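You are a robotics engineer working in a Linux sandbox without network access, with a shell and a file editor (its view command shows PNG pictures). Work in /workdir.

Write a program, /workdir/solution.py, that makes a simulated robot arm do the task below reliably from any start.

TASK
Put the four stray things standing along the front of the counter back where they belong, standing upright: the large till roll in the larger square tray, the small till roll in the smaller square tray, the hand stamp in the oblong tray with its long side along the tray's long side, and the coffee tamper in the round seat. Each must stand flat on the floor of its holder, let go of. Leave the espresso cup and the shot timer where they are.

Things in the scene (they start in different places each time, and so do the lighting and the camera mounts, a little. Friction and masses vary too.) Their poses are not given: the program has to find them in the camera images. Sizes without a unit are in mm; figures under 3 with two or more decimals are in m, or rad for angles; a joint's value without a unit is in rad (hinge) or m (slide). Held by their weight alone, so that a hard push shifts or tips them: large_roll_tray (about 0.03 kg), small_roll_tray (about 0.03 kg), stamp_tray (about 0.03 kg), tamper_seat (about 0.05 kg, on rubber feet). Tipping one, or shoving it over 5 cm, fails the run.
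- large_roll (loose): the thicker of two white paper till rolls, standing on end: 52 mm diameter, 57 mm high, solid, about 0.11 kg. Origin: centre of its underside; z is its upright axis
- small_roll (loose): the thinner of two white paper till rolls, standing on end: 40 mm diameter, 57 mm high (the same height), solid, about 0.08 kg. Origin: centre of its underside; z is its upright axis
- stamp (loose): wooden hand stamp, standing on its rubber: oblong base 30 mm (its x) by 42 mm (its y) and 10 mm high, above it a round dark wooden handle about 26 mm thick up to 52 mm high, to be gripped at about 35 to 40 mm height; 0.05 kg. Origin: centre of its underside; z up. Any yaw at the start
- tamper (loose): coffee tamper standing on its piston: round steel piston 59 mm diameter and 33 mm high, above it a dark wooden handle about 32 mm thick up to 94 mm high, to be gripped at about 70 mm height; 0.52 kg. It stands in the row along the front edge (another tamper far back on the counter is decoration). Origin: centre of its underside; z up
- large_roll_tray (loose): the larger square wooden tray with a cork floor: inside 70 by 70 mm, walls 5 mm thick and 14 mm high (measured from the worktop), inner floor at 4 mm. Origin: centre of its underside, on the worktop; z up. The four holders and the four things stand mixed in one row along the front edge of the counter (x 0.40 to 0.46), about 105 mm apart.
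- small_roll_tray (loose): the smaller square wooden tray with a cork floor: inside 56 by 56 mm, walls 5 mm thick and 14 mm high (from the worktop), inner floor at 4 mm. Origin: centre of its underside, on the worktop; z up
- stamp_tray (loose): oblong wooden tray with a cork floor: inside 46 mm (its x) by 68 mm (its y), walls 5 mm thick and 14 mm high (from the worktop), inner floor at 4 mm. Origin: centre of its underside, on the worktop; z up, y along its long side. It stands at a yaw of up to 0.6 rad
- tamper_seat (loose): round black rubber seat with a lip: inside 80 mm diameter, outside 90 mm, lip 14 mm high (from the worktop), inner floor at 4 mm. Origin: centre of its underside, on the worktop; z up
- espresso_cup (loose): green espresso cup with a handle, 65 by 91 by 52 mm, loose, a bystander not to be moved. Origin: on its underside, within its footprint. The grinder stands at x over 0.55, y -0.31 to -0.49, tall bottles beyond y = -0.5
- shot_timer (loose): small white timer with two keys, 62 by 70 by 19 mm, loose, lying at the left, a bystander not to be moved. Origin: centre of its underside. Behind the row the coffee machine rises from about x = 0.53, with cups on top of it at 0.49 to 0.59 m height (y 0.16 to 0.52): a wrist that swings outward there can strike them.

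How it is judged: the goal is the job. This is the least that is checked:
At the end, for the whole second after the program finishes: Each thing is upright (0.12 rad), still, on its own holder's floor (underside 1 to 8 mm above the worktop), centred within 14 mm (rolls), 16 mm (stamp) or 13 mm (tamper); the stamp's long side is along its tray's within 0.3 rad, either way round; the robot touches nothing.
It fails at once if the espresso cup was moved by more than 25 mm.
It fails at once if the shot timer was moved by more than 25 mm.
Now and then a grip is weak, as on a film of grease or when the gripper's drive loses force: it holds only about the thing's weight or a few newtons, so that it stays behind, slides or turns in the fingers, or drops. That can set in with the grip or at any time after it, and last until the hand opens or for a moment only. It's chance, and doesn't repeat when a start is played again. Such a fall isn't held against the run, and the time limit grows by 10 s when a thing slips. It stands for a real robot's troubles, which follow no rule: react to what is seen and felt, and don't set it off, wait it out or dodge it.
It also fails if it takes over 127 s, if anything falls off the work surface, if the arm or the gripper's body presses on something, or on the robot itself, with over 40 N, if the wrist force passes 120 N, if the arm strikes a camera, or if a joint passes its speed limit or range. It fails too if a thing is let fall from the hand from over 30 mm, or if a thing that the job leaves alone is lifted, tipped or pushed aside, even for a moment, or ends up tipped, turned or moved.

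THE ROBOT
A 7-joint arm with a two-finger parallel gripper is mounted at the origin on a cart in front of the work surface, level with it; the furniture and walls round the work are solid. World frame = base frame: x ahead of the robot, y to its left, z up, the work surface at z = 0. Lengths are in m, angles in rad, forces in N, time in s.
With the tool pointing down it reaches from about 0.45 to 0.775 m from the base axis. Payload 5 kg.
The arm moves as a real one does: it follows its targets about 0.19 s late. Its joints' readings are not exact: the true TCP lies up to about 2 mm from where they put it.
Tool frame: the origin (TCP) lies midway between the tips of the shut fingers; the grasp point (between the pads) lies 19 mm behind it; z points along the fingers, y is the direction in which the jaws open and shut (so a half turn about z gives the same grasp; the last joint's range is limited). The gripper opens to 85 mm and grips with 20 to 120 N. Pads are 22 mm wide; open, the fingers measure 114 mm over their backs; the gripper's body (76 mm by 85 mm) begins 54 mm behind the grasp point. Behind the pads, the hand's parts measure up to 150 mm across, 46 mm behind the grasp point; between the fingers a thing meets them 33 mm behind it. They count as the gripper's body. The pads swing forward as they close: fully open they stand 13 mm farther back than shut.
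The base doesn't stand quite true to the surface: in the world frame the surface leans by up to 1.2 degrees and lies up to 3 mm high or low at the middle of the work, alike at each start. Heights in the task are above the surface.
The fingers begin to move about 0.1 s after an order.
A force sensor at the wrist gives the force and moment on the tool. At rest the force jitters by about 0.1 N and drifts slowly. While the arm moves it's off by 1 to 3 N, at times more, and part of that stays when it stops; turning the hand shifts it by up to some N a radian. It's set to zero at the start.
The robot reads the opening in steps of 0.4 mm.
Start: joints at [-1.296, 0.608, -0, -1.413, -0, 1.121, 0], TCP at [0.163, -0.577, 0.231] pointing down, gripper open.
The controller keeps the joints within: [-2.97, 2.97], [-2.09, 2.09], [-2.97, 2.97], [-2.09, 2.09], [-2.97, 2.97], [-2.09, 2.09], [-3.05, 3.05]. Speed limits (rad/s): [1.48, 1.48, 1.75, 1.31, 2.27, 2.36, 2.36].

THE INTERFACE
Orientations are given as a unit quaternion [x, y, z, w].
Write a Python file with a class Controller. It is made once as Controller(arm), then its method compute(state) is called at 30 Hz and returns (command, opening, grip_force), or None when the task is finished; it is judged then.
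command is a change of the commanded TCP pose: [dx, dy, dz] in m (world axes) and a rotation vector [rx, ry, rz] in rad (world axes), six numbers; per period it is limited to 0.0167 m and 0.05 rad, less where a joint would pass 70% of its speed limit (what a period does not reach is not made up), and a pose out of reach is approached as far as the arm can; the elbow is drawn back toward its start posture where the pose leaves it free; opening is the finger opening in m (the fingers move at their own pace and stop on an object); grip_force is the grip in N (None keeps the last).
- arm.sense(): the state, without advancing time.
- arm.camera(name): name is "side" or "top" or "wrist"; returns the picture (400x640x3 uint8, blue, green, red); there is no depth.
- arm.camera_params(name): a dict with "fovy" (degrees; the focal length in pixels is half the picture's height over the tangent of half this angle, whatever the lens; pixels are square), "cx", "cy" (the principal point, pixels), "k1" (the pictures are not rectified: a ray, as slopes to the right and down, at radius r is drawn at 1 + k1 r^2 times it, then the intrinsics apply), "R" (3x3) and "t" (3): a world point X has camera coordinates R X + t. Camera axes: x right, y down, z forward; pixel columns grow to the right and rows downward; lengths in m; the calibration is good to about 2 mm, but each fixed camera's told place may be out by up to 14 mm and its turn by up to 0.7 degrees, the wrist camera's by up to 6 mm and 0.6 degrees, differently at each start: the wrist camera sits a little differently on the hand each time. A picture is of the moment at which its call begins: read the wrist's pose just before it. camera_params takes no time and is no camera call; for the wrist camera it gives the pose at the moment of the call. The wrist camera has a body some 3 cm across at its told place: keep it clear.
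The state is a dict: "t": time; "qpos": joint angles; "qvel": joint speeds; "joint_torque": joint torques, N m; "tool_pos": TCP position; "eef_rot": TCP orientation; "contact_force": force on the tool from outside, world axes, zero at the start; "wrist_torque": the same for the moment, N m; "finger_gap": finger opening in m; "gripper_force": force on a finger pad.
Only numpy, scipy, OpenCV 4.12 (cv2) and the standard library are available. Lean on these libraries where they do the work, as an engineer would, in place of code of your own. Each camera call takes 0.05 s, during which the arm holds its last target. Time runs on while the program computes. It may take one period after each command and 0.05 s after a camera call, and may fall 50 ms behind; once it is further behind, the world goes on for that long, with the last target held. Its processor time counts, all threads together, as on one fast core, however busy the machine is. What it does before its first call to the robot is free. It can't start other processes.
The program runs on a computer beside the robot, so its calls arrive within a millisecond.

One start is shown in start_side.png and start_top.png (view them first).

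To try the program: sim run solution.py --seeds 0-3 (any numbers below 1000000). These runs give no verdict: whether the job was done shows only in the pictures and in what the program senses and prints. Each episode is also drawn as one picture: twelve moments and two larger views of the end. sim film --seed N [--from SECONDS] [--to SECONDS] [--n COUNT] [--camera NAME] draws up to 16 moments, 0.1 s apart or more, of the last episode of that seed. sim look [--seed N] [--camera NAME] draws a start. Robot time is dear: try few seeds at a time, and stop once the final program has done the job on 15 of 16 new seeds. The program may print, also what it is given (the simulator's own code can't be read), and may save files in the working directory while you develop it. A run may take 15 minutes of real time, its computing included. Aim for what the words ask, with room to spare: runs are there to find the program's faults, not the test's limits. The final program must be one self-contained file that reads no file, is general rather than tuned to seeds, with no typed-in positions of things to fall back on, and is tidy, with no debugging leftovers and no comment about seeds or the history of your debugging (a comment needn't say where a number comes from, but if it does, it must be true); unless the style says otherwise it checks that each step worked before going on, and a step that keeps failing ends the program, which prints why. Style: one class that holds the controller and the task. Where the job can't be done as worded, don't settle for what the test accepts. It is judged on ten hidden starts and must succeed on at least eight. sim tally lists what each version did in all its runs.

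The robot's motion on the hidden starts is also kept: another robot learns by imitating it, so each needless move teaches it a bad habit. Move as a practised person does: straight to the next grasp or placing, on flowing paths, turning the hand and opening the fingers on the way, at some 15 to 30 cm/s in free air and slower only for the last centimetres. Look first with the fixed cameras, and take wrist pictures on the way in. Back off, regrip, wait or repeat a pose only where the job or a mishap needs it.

View /workdir/start_side.png

View /workdir/start_top.png

```bash
cd /workdir; ls -la; sim --help; nproc; python3 -c "import cv2,scipy,numpy;print(cv2.__version__,scipy.__version__,numpy.__version__)"
```

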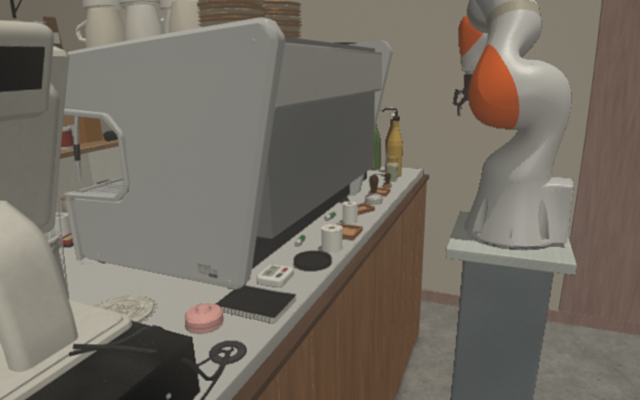

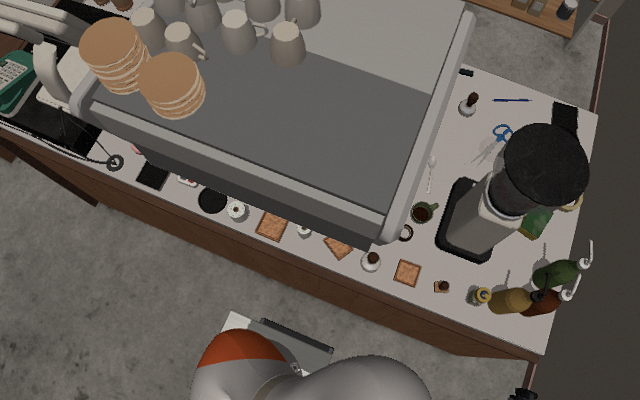

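```text
total 684
drwxr-xr-x  3 agent agent   4096 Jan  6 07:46 .
drwxr-xr-x 23 root  root    4096 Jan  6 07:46 ..
drwxr-xr-x  2 agent agent   4096 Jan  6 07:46 pics
-rw-r--r--  1 agent agent 287349 Jan  1  1970 start_side.png
-rw-r--r--  1 agent agent 395190 Jan  1  1970 start_top.png
usage: sim [-h] {run,look,film,tally} ...

positional arguments:
  {run,look,film,tally}

options:
  -h, --help            show this help message and exit
4
4.12.0 1.16.1 2.3.5
```

```bash
cd /workdir; sim run --help; sim look --help; sim film --help; sim tally --help; ls pics; for s in 0 1 2 3; do sim look --seed $s --camera top; done; sim look --seed 0 --camera wrist; ls pics
```

```text
usage: sim run [-h] [--seeds SEEDS] [--film] program

positional arguments:
  program

options:
  -h, --help     show this help message and exit
  --seeds SEEDS
  --film
usage: sim look [-h] [--seed SEED] [--camera CAMERA]

options:
  -h, --help       show this help message and exit
  --seed SEED
  --camera CAMERA
usage: sim film [-h] [--seed SEED] [--from START] [--to STOP] [--n N]
                [--camera CAMERA]

options:
  -h, --help       show this help message and exit
  --seed SEED
  --from START
  --to STOP
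  --n N
  --camera CAMERA
usage: sim tally [-h] [program]

positional arguments:
  program

options:
  -h, --help  show this help message and exit
picture: /workdir/pics/look_1.png
picture: /workdir/pics/look_2.png
picture: /workdir/pics/look_3.png
picture: /workdir/pics/look_4.png
picture: /workdir/pics/look_5.png
look_1.png
look_2.png
look_3.png
look_4.png
look_5.png
```

```bash
cd /workdir; python3 -c "
import cv2,numpy as np
ims=[cv2.imread(f'pics/look_{i}.png') for i in range(1,6)]
print([i.shape for i in ims])
cv2.imwrite('m.png',np.vstack([np.hstack([cv2.resize(i[130:330,160:500],None,fx=2.6,fy=2.6,interpolation=cv2.INTER_CUBIC) for i in ims[k:k+2]]) for k in (0,2)]))
"
```

View /workdir/m.png

View /workdir/pics/look_5.png

```text
[(400, 640, 3), (400, 640, 3), (400, 640, 3), (400, 640, 3), (400, 640, 3)]
```

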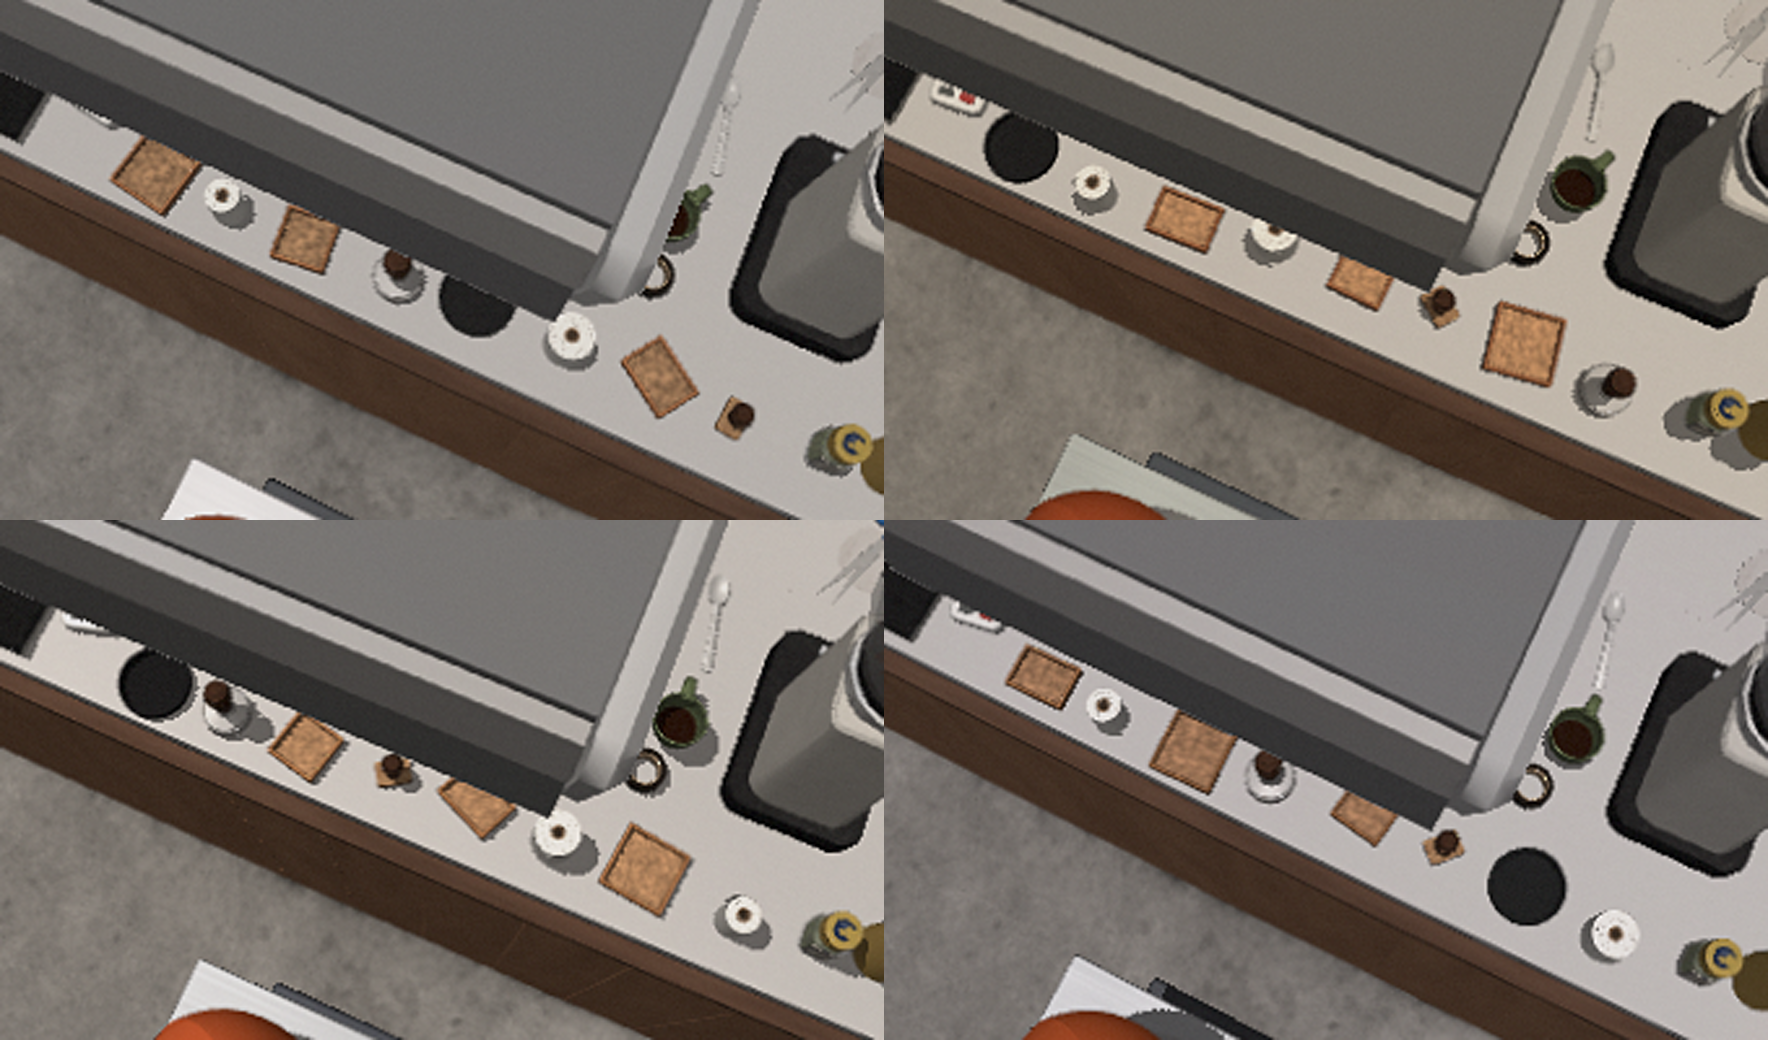

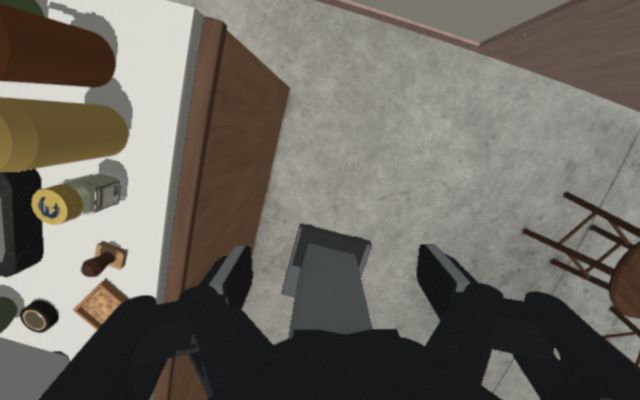

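```bash
cd /workdir; mkdir -p d; cat > p0.py <<'E'
import numpy as np, cv2, pickle, time
class Controller:
    def __init__(s, arm):
        s.arm=arm
        st=arm.sense(); print(st)
        D={'st':st}
        for c in ['top','side','wrist']:
            p=arm.camera_params(c); print(c,p, 'pos',-np.array(p['R']).T@np.array(p['t']))
            D[c]=(arm.camera(c),p)
        pickle.dump(D,open('/workdir/d/start_%d.pkl'%(time.time()*1000),'wb'))
    def compute(s,st): return None
E
sim run p0.py --seeds 0-1; ls d pics
```

```text
seed 0: ran (1.45 s)
  peaks (forces smoothed over 0.04 s; joint_speed as a share of its limit): {'wrist_N': 0.02, 'joint_speed': 0.0}
  printed:
    {'t': 0.0, 'qpos': array([-1.29601058e+00,  6.07794199e-01,  2.03535408e-05, -1.41319554e+00,
           -4.69347277e-08,  1.12057216e+00,  2.02050706e-05]), 'qvel': array([-0.00092241, -0.00019588, -0.00086896,  0.00025883,  0.00027161,
            0.00144324, -0.00013447]), 'joint_torque': array([ 4.54491157e-01, -5.83545230e+01, -2.19033216e-01,  2.38342660e+01,
           -6.14999141e-01,  1.45813181e-02,  6.14343295e-03]), 'tool_pos': array([ 0.16281518, -0.57748572,  0.23132618]), 'eef_rot': array([ 7.97288335e-01, -6.03598634e-01,  1.57553210e-05,  4.66478869e-06]), 'contact_force': array([0., 0., 0.]), 'wrist_torque': array([-0.00386903, -0.00250263, -0.00581964]), 'gripper_force': 0.0, 'finger_gap': 0.085314}
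    top {'fovy': 49.118930482673825, 'cx': 320.0102146485127, 'cy': 200.54220130797665, 'k1': -0.11787364503372755, 'R': array([[ 0.41425021, -0.91015678,  0.00337587],
           [-0.8674942 , -0.39594961, -0.30112742],
           [ 0.27540984,  0.12181355, -0.95357794]]), 't': array([-0.16887403,  0.50579945,  1.19246574])} pos [ 0.18031739 -0.09868924  1.2899892 ]
    side {'fovy': 48.86087728604395, 'cx': 326.78919991365007, 'cy': 204.26378469159465, 'k1': -0.06415848107424194, 'R': array([[-0.92017279, -0.39150636, -0.00219395],
           [-0.10778185,  0.25870321, -0.95992485],
           [ 0.37638426, -0.88306026, -0.28024894]]), 't': array([0.49149804, 0.06745348, 1.17810779])} pos [0.01611215 1.21531434 0.39599204]
    wrist {'fovy': 71.8494591556943, 'cx': 322.56503232735406, 'cy': 194.83680175838091, 'k1': -0.04054065616358683, 'R': array([[-9.62362293e-01, -2.71769786e-01, -2.00208885e-06],
           [-2.62019732e-01,  9.27834483e-01,  2.65459663e-01],
           [-7.21420581e-02,  2.55468894e-01, -9.64121967e-01]]), 't': array([0.00411611, 0.54436925, 0.53828859])} pos [ 0.18542992 -0.64148192  0.37446778]
seed 1: ran (1.45 s)
  peaks (forces smoothed over 0.04 s; joint_speed as a share of its limit): {'wrist_N': 0.02, 'joint_speed': 0.0}
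  printed:
    {'t': 0.0, 'qpos': array([-1.29599774e+00,  6.07805966e-01,  2.44796419e-06, -1.41320832e+00,
            3.58001621e-06,  1.12060612e+00, -5.17278878e-06]), 'qvel': array([-8.04581092e-04,  1.03377309e-04,  6.68405795e-04,  9.55925020e-04,
            3.72755417e-04,  8.31586270e-04,  9.63838818e-05]), 'joint_torque': array([ 4.55397255e-01, -5.83477807e+01, -2.15791980e-01,  2.38422919e+01,
           -6.08993248e-01,  1.71708068e-02,  6.03786775e-03]), 'tool_pos': array([ 0.16280897, -0.57746905,  0.23131452]), 'eef_rot': array([ 7.97294956e-01, -6.03589887e-01, -9.66893364e-06, -1.02179963e-05]), 'contact_force': array([0., 0., 0.]), 'wrist_torque': array([ 0.00574288, -0.01313944,  0.00388744]), 'gripper_force': 0.0, 'finger_gap': 0.085314}
    top {'fovy': 49.118930482673825, 'cx': 320.0102146485127, 'cy': 200.54220130797665, 'k1': -0.11787364503372755, 'R': array([[ 0.4074796 , -0.9131464 , -0.01113689],
           [-0.87781463, -0.38829245, -0.28048252],
           [ 0.25179724,  0.12406703, -0.95979452]]), 't': array([-0.15226809,  0.46682951,  1.1982029 ])} pos [ 0.17013173 -0.10643416  1.2792703 ]
    side {'fovy': 48.86087728604395, 'cx': 326.78919991365007, 'cy': 204.26378469159465, 'k1': -0.06415848107424194, 'R': array([[-0.92801428, -0.37252447,  0.00387647],
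           [-0.11386048,  0.27370531, -0.95505036],
           [ 0.35471861, -0.88674175, -0.29641825]]), 't': array([0.48433411, 0.07119211, 1.19392097])} pos [0.03406894 1.21964022 0.42001451]
    wrist {'fovy': 71.8494591556943, 'cx': 322.56503232735406, 'cy': 194.83680175838091, 'k1': -0.04054065616358683, 'R': array([[-9.62362293e-01, -2.71769786e-01, -2.00208885e-06],
           [-2.62019732e-01,  9.27834483e-01,  2.65459663e-01],
           [-7.21420581e-02,  2.55468894e-01, -9.64121967e-01]]), 't': array([0.00411275, 0.54436833, 0.53829077])} pos [ 0.18542661 -0.64148254  0.37447013]
2 run
d:
start_1799221687495.pkl
start_1799221687548.pkl

pics:
look_1.png
look_2.png
look_3.png
look_4.png
look_5.png
```

```bash
cd /workdir; cat > u.py <<'E'
import numpy as np, cv2, pickle, glob
def Kd(p):
    f=200/np.tan(np.radians(p['fovy'])/2)
    return np.array([[f,0,p['cx']],[0,f,p['cy']],[0,0,1]]),np.array([p['k1'],0,0,0.])
def proj(p,X):
    X=np.asarray(X,float); c=X@p['R'].T+p['t']; n=c[...,:2]/c[...,2:]; n=n*(1+p['k1']*(n**2).sum(-1,keepdims=True))
    K,_=Kd(p); return n*K[0,0]+K[:2,2]
def ray(p,uv):
    K,d=Kd(p); n=cv2.undistortPoints(np.array(uv,float).reshape(-1,1,2),K,d).reshape(-1,2)
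    return -p['R'].T@p['t'],np.c_[n,np.ones(len(n))]@p['R']
def ortho(im,p,z=0,x=(0.3,0.65),y=(-0.6,0.6),res=.00075):
    xs=np.arange(x[1],x[0],-res); ys=np.arange(y[1],y[0],-res)
    X=np.stack(np.broadcast_arrays(xs[:,None],ys[None],z),-1); uv=proj(p,X).astype(np.float32)
    o=cv2.remap(im,uv[...,0],uv[...,1],cv2.INTER_CUBIC)
    for v in np.arange(-.6,.7,.1):
        c=int((y[1]-v)/res); cv2.line(o,(c,0),(c,12),(0,255,255)); cv2.putText(o,'%.1f'%v,(c,24),0,.45,(0,255,255))
    for v in np.arange(.3,.7,.05):
        c=int((x[1]-v)/res); o[c:c+1,::6]=(0,255,255); cv2.putText(o,'%.2f'%v,(0,c),0,.45,(0,255,255))
    return o
E
python3 -c "
from u import *
Ds=[pickle.load(open(f,'rb')) for f in sorted(glob.glob('d/start*'))]
cv2.imwrite('m.png',np.vstack([ortho(*D['top']) for D in Ds]))
D=Ds[0]
cv2.imwrite('m2.png',np.vstack([cv2.resize(D[c][0],None,fx=2,fy=2,interpolation=cv2.INTER_CUBIC) for c in ('top','side')]))
"
```

View /workdir/m.png

View /workdir/m2.png

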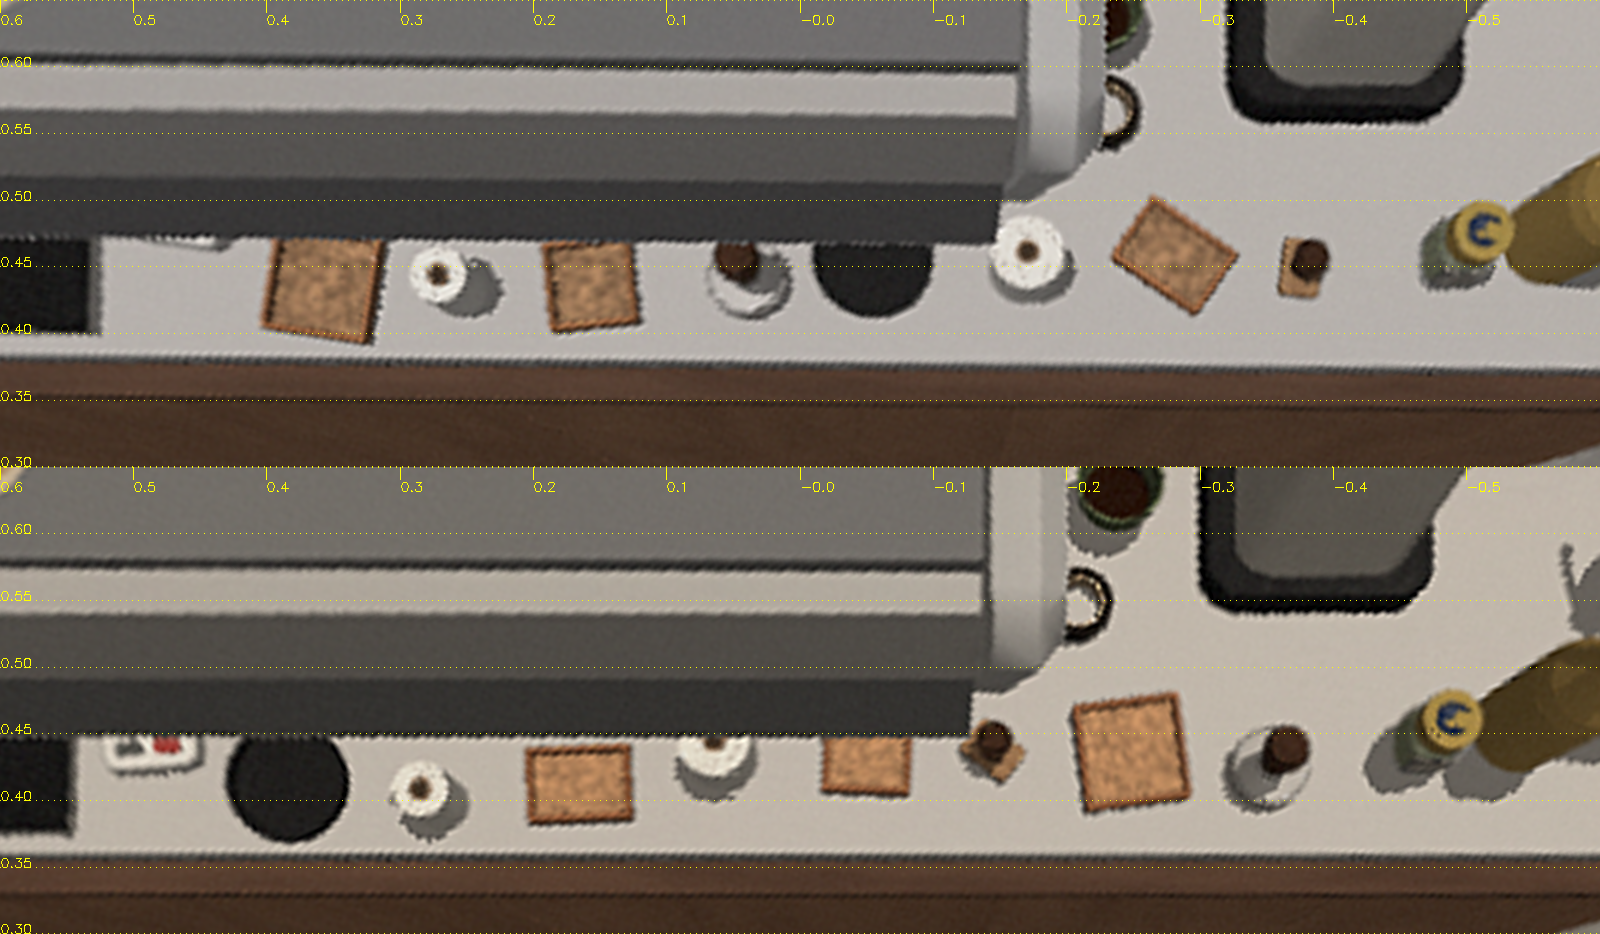

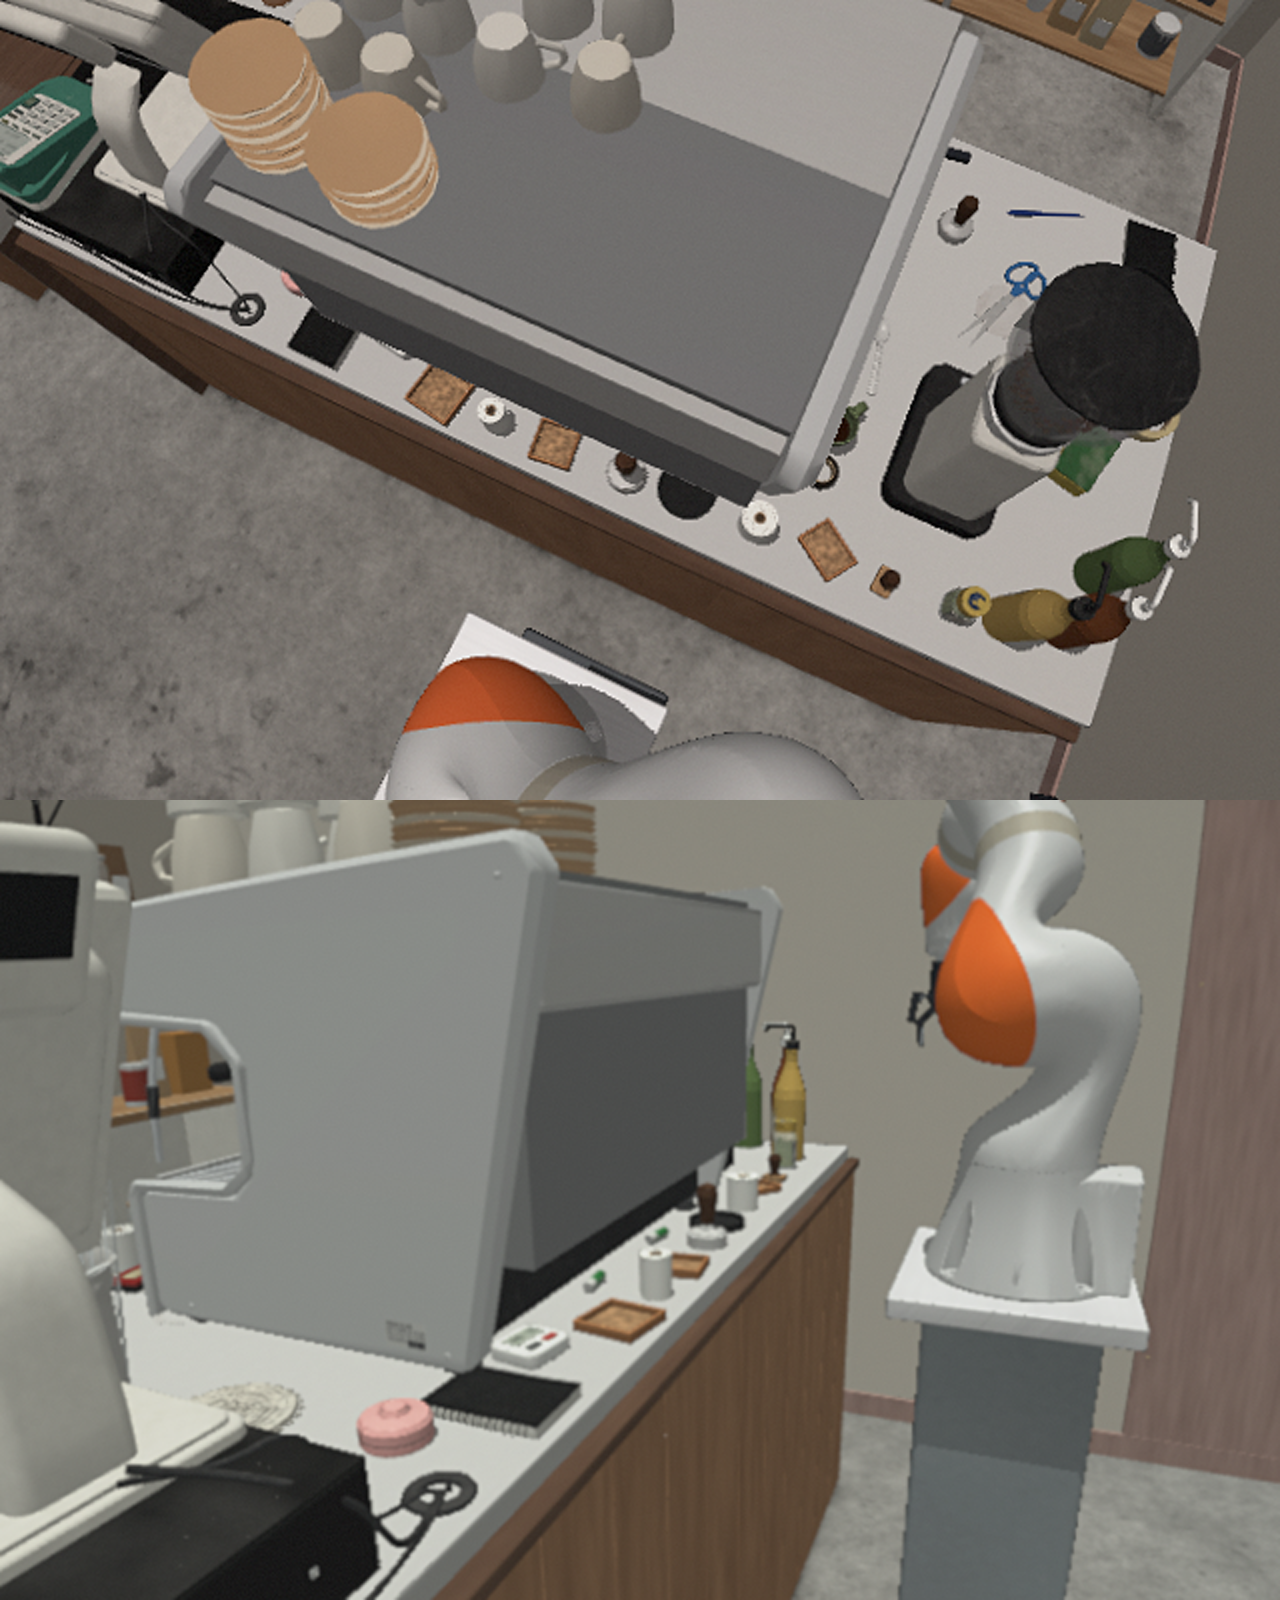

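```bash
cd /workdir; python3 -c "
from u import *
Ds=[pickle.load(open(f,'rb')) for f in sorted(glob.glob('d/start*'))]
D=Ds[0]
def tri(a,b):
    o1,d1=ray(D['top'][1],np.array(a)/2-.25); o2,d2=ray(D['side'][1],(np.array(b)-[0,800])/2-.25)
    s=np.linalg.lstsq(np.c_[d1[0],-d2[0]],o2-o1,rcond=None)[0]
    p,q=o1+s[0]*d1[0],o2+s[1]*d2[0]; print(((p+q)/2).round(3),np.linalg.norm(p-q).round(3))
tri((313,305),(535,1268))
tri((748,505),(745,1140))
tri((290,268),(542,1012))
tri((760,478),(748,988))
tri((180,210),(555,870))
tri((795,488),(778,905))
tri((492,410),(656,1252))
tri((760,517),(742,1176))
tri((975,600),(786,1122))
tri((1083,606),(793,1045))
"
```

```text
[0.439 0.546 0.116] 0.032
[ 0.442 -0.145  0.101] 0.015
[0.436 0.486 0.342] 0.008
[ 0.43  -0.134  0.343] 0.004
[0.398 0.55  0.469] 0.024
[ 0.398 -0.165  0.469] 0.004
[0.43  0.256 0.037] 0.015
[ 0.45  -0.17   0.033] 0.01
[ 0.458 -0.489  0.07 ] 0.007
[ 0.472 -0.575  0.214] 0.009
```

```bash
cd /workdir; cat > lib.py <<'E'
import numpy as np, cv2, pickle, time
from scipy.spatial.transform import Rotation as Ro
def down(yaw,tx=0,ty=0):
    return Ro.from_rotvec([tx,ty,0])*Ro.from_euler('z',yaw)*Ro.from_euler('x',np.pi)
class Base:
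    def __init__(s,arm):
        s.arm=arm; s.st=arm.sense(); s.p=s.st['tool_pos'].copy(); s.R=Ro.from_quat(s.st['eef_rot']); s.op=.085; s.F=40; s.g=s.run(); s.pics=[]; s.log=[]
    def compute(s,st):
        s.st=st; s.log.append(st)
        c=next(s.g,None)
        if c is None:
            pickle.dump((s.pics,s.log),open('/workdir/d/%s_%d.pkl'%(s.name,time.time()*1000),'wb')); return None
        return c,s.op,s.F
    def snap(s,c='wrist'):
        p=s.arm.camera_params(c); st=s.arm.sense(); s.pics.append((s.arm.camera(c),p,st,c))
    def wait(s,T):
        for i in range(int(T*30)): yield np.zeros(6)
    def go(s,p,R=None,T=2,stop=None):
        p0,R0=s.p.copy(),s.R; R=R0 if R is None else R; rv=(R*R0.inv()).as_rotvec(); n=int(T*30)
        for i in range(1,n+1):
            u=i/n; u=u*u*(3-2*u) if stop is None else u
            pn=p0+(np.array(p)-p0)*u; Rn=Ro.from_rotvec(rv*u)*R0
            c=np.r_[pn-s.p,(Rn*s.R.inv()).as_rotvec()]; s.p,s.R=pn,Rn
            yield c
            if stop and stop(): return True
        return False
E
cat > p1.py <<'E'
exec(open('/workdir/lib.py').read())
class Controller(Base):
    name='p1'
    def run(s):
        s.snap('top'); s.snap('side')
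        yield from s.go([.33,-.42,.22],down(-1.57,0.3),2.0); yield from s.wait(.4); s.snap()
        yield from s.go([.40,-.22,.2],down(-1.57,0.9),2.0); yield from s.wait(.4); s.snap()
        yield from s.go([.36,-.2,.17],down(-1.57,1.0),1.0); yield from s.wait(.4); s.snap()
        yield from s.go([.44,-.3,.14],down(-1.57,0),2.0); yield from s.wait(.6); s.snap()
        t0=s.st['joint_torque'][0]; f0=s.st['contact_force']; k=[0]
        def stop():
            k[0]+=1; st=s.st
            if k[0]%15==0: print(st['tool_pos'].round(3),(s.p-st['tool_pos']).round(3),st['joint_torque'].round(1),st['contact_force'].round(1),st['qpos'].round(2))
            if k[0]%60==0: s.snap(); s.snap('side')
            return abs(st['joint_torque'][0]-t0)>8 or np.linalg.norm(st['contact_force']-f0)>8
        r=yield from s.go([.44,0.0,.14],None,10,stop)
        print('stopped',r,s.st['tool_pos'],s.st['joint_torque'],s.st['contact_force'])
        s.snap();s.snap('side');s.snap('top')
E
sim run p1.py --seeds 0; ls pics
```

```text
seed 0: ran (21.05 s)
  peaks (forces smoothed over 0.04 s; joint_speed as a share of its limit): {'wrist_N': 0.52, 'joint_speed': 0.25}
  printed:
    [ 0.44 -0.29  0.14] [-0.     0.005  0.   ] [  0.5 -52.8   0.   19.6  -0.5  -0.    0. ] [ 2.1 -1.   0.9] [-0.59  0.59  0.01 -1.73 -0.01  0.83  1.  ]
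    [ 0.44  -0.275  0.14 ] [-0.     0.005 -0.   ] [  0.5 -51.8   0.   19.4  -0.5  -0.    0. ] [ 1.9 -0.2  0.1] [-0.57  0.57  0.01 -1.75 -0.01  0.82  1.02]
    [ 0.44  -0.261  0.14 ] [0.    0.006 0.   ] [  0.5 -50.9   0.   19.2  -0.5   0.    0. ] [ 1.8 -0.8  0.1] [-0.54  0.56  0.01 -1.78 -0.01  0.81  1.04]
    [ 0.44  -0.245  0.14 ] [-0.     0.005  0.   ] [  0.4 -50.    0.   19.1  -0.5  -0.    0. ] [ 1.3 -1.2 -0.5] [-0.52  0.55  0.01 -1.8  -0.01  0.8   1.07]
    [ 0.44 -0.23  0.14] [0.    0.005 0.   ] [  0.5 -49.2   0.   18.9  -0.5  -0.    0. ] [ 1.2 -1.   0.2] [-0.49  0.53  0.01 -1.82 -0.01  0.79  1.1 ]
    [ 0.44  -0.215  0.14 ] [0.    0.005 0.   ] [  0.4 -48.4   0.   18.7  -0.5  -0.    0. ] [ 1.5 -0.8  0.5] [-0.47  0.52  0.01 -1.84 -0.01  0.78  1.12]
    [ 0.44 -0.2   0.14] [-0.     0.005 -0.   ] [  0.4 -47.7   0.   18.6  -0.5  -0.   -0. ] [ 1.2 -1.1 -0.1] [-0.44  0.51  0.01 -1.86 -0.01  0.77  1.15]
    [ 0.44  -0.186  0.14 ] [0.    0.006 0.   ] [  0.4 -47.    0.   18.4  -0.5  -0.    0. ] [ 1.2 -0.5  0.4] [-0.41  0.5   0.01 -1.88 -0.01  0.76  1.18]
    [ 0.44 -0.17  0.14] [0.    0.005 0.   ] [  0.4 -46.3   0.1  18.3  -0.5  -0.   -0. ] [ 1.1 -1.2  0.6] [-0.38  0.49  0.01 -1.9  -0.01  0.76  1.21]
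    [ 0.44  -0.155  0.14 ] [-0.     0.005 -0.   ] [  0.4 -45.7   0.   18.2  -0.5  -0.   -0. ] [ 1.4 -0.1  0. ] [-0.35  0.48  0.02 -1.91 -0.01  0.75  1.24]
    [ 0.44  -0.141  0.14 ] [-0.     0.006  0.   ] [  0.4 -45.2   0.1  18.1  -0.5  -0.   -0. ] [ 1.4 -0.5  0.4] [-0.32  0.47  0.02 -1.93 -0.01  0.74  1.27]
    [ 0.44  -0.126  0.14 ] [-0.     0.006  0.   ] [  0.3 -44.7   0.1  18.   -0.5  -0.   -0. ] [ 1.2 -0.6 -0.3] [-0.29  0.47  0.02 -1.94 -0.01  0.74  1.3 ]
    [ 0.44 -0.11  0.14] [-0.     0.005 -0.   ] [  0.4 -44.2   0.1  17.9  -0.5  -0.    0. ] [ 1.6 -0.2 -0.3] [-0.26  0.46  0.02 -1.95 -0.01  0.73  1.34]
    [ 0.44  -0.095  0.14 ] [-0.     0.005  0.   ] [  0.4 -43.8   0.1  17.8  -0.4  -0.   -0. ] [ 0.6 -1.   0.1] [-0.23  0.45  0.02 -1.96 -0.01  0.73  1.37]
    [ 0.44  -0.081  0.14 ] [-0.     0.006  0.   ] [  0.3 -43.4   0.2  17.8  -0.5  -0.   -0. ] [ 2.4 -0.5  0. ] [-0.2   0.45  0.02 -1.97 -0.02  0.73  1.4 ]
    [ 0.44  -0.066  0.14 ] [-0.     0.006 -0.   ] [  0.2 -43.2   0.2  17.7  -0.5  -0.    0. ] [ 1.  -0.6 -0.4] [-0.17  0.44  0.02 -1.98 -0.02  0.72  1.44]
    [ 0.44 -0.05  0.14] [-0.     0.005  0.   ] [  0.2 -42.9   0.2  17.7  -0.5  -0.    0. ] [ 0.9  0.1 -0.2] [-0.14  0.44  0.03 -1.98 -0.02  0.72  1.47]
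    [ 0.44  -0.035  0.14 ] [0.    0.005 0.   ] [  0.3 -42.8   0.1  17.6  -0.4  -0.    0. ] [ 1.1 -0.7 -0.1] [-0.1   0.44  0.03 -1.99 -0.02  0.72  1.5 ]
    [ 0.44 -0.02  0.14] [-0.     0.005 -0.   ] [  0.3 -42.6   0.1  17.6  -0.5  -0.   -0. ] [ 1.1 -1.2 -0.3] [-0.07  0.44  0.03 -1.99 -0.02  0.72  1.54]
    [ 0.44  -0.005  0.14 ] [-0.     0.005  0.   ] [  0.3 -42.6   0.1  17.6  -0.5  -0.    0. ] [ 1.6 -0.2 -0. ] [-0.04  0.44  0.03 -1.99 -0.02  0.72  1.57]
    stopped False [ 0.44000314 -0.00549534  0.13999923] [ 2.66043147e-01 -4.25780607e+01  1.46949185e-01  1.76276273e+01
     -4.57788710e-01 -9.11060797e-03  8.35467171e-04] [ 1.5831287  -0.20888944 -0.03872318]
seed 0 drawn, picture: /workdir/pics/film_3_0.png
1 run
film_3_0.png
look_1.png
look_2.png
look_3.png
look_4.png
look_5.png
```

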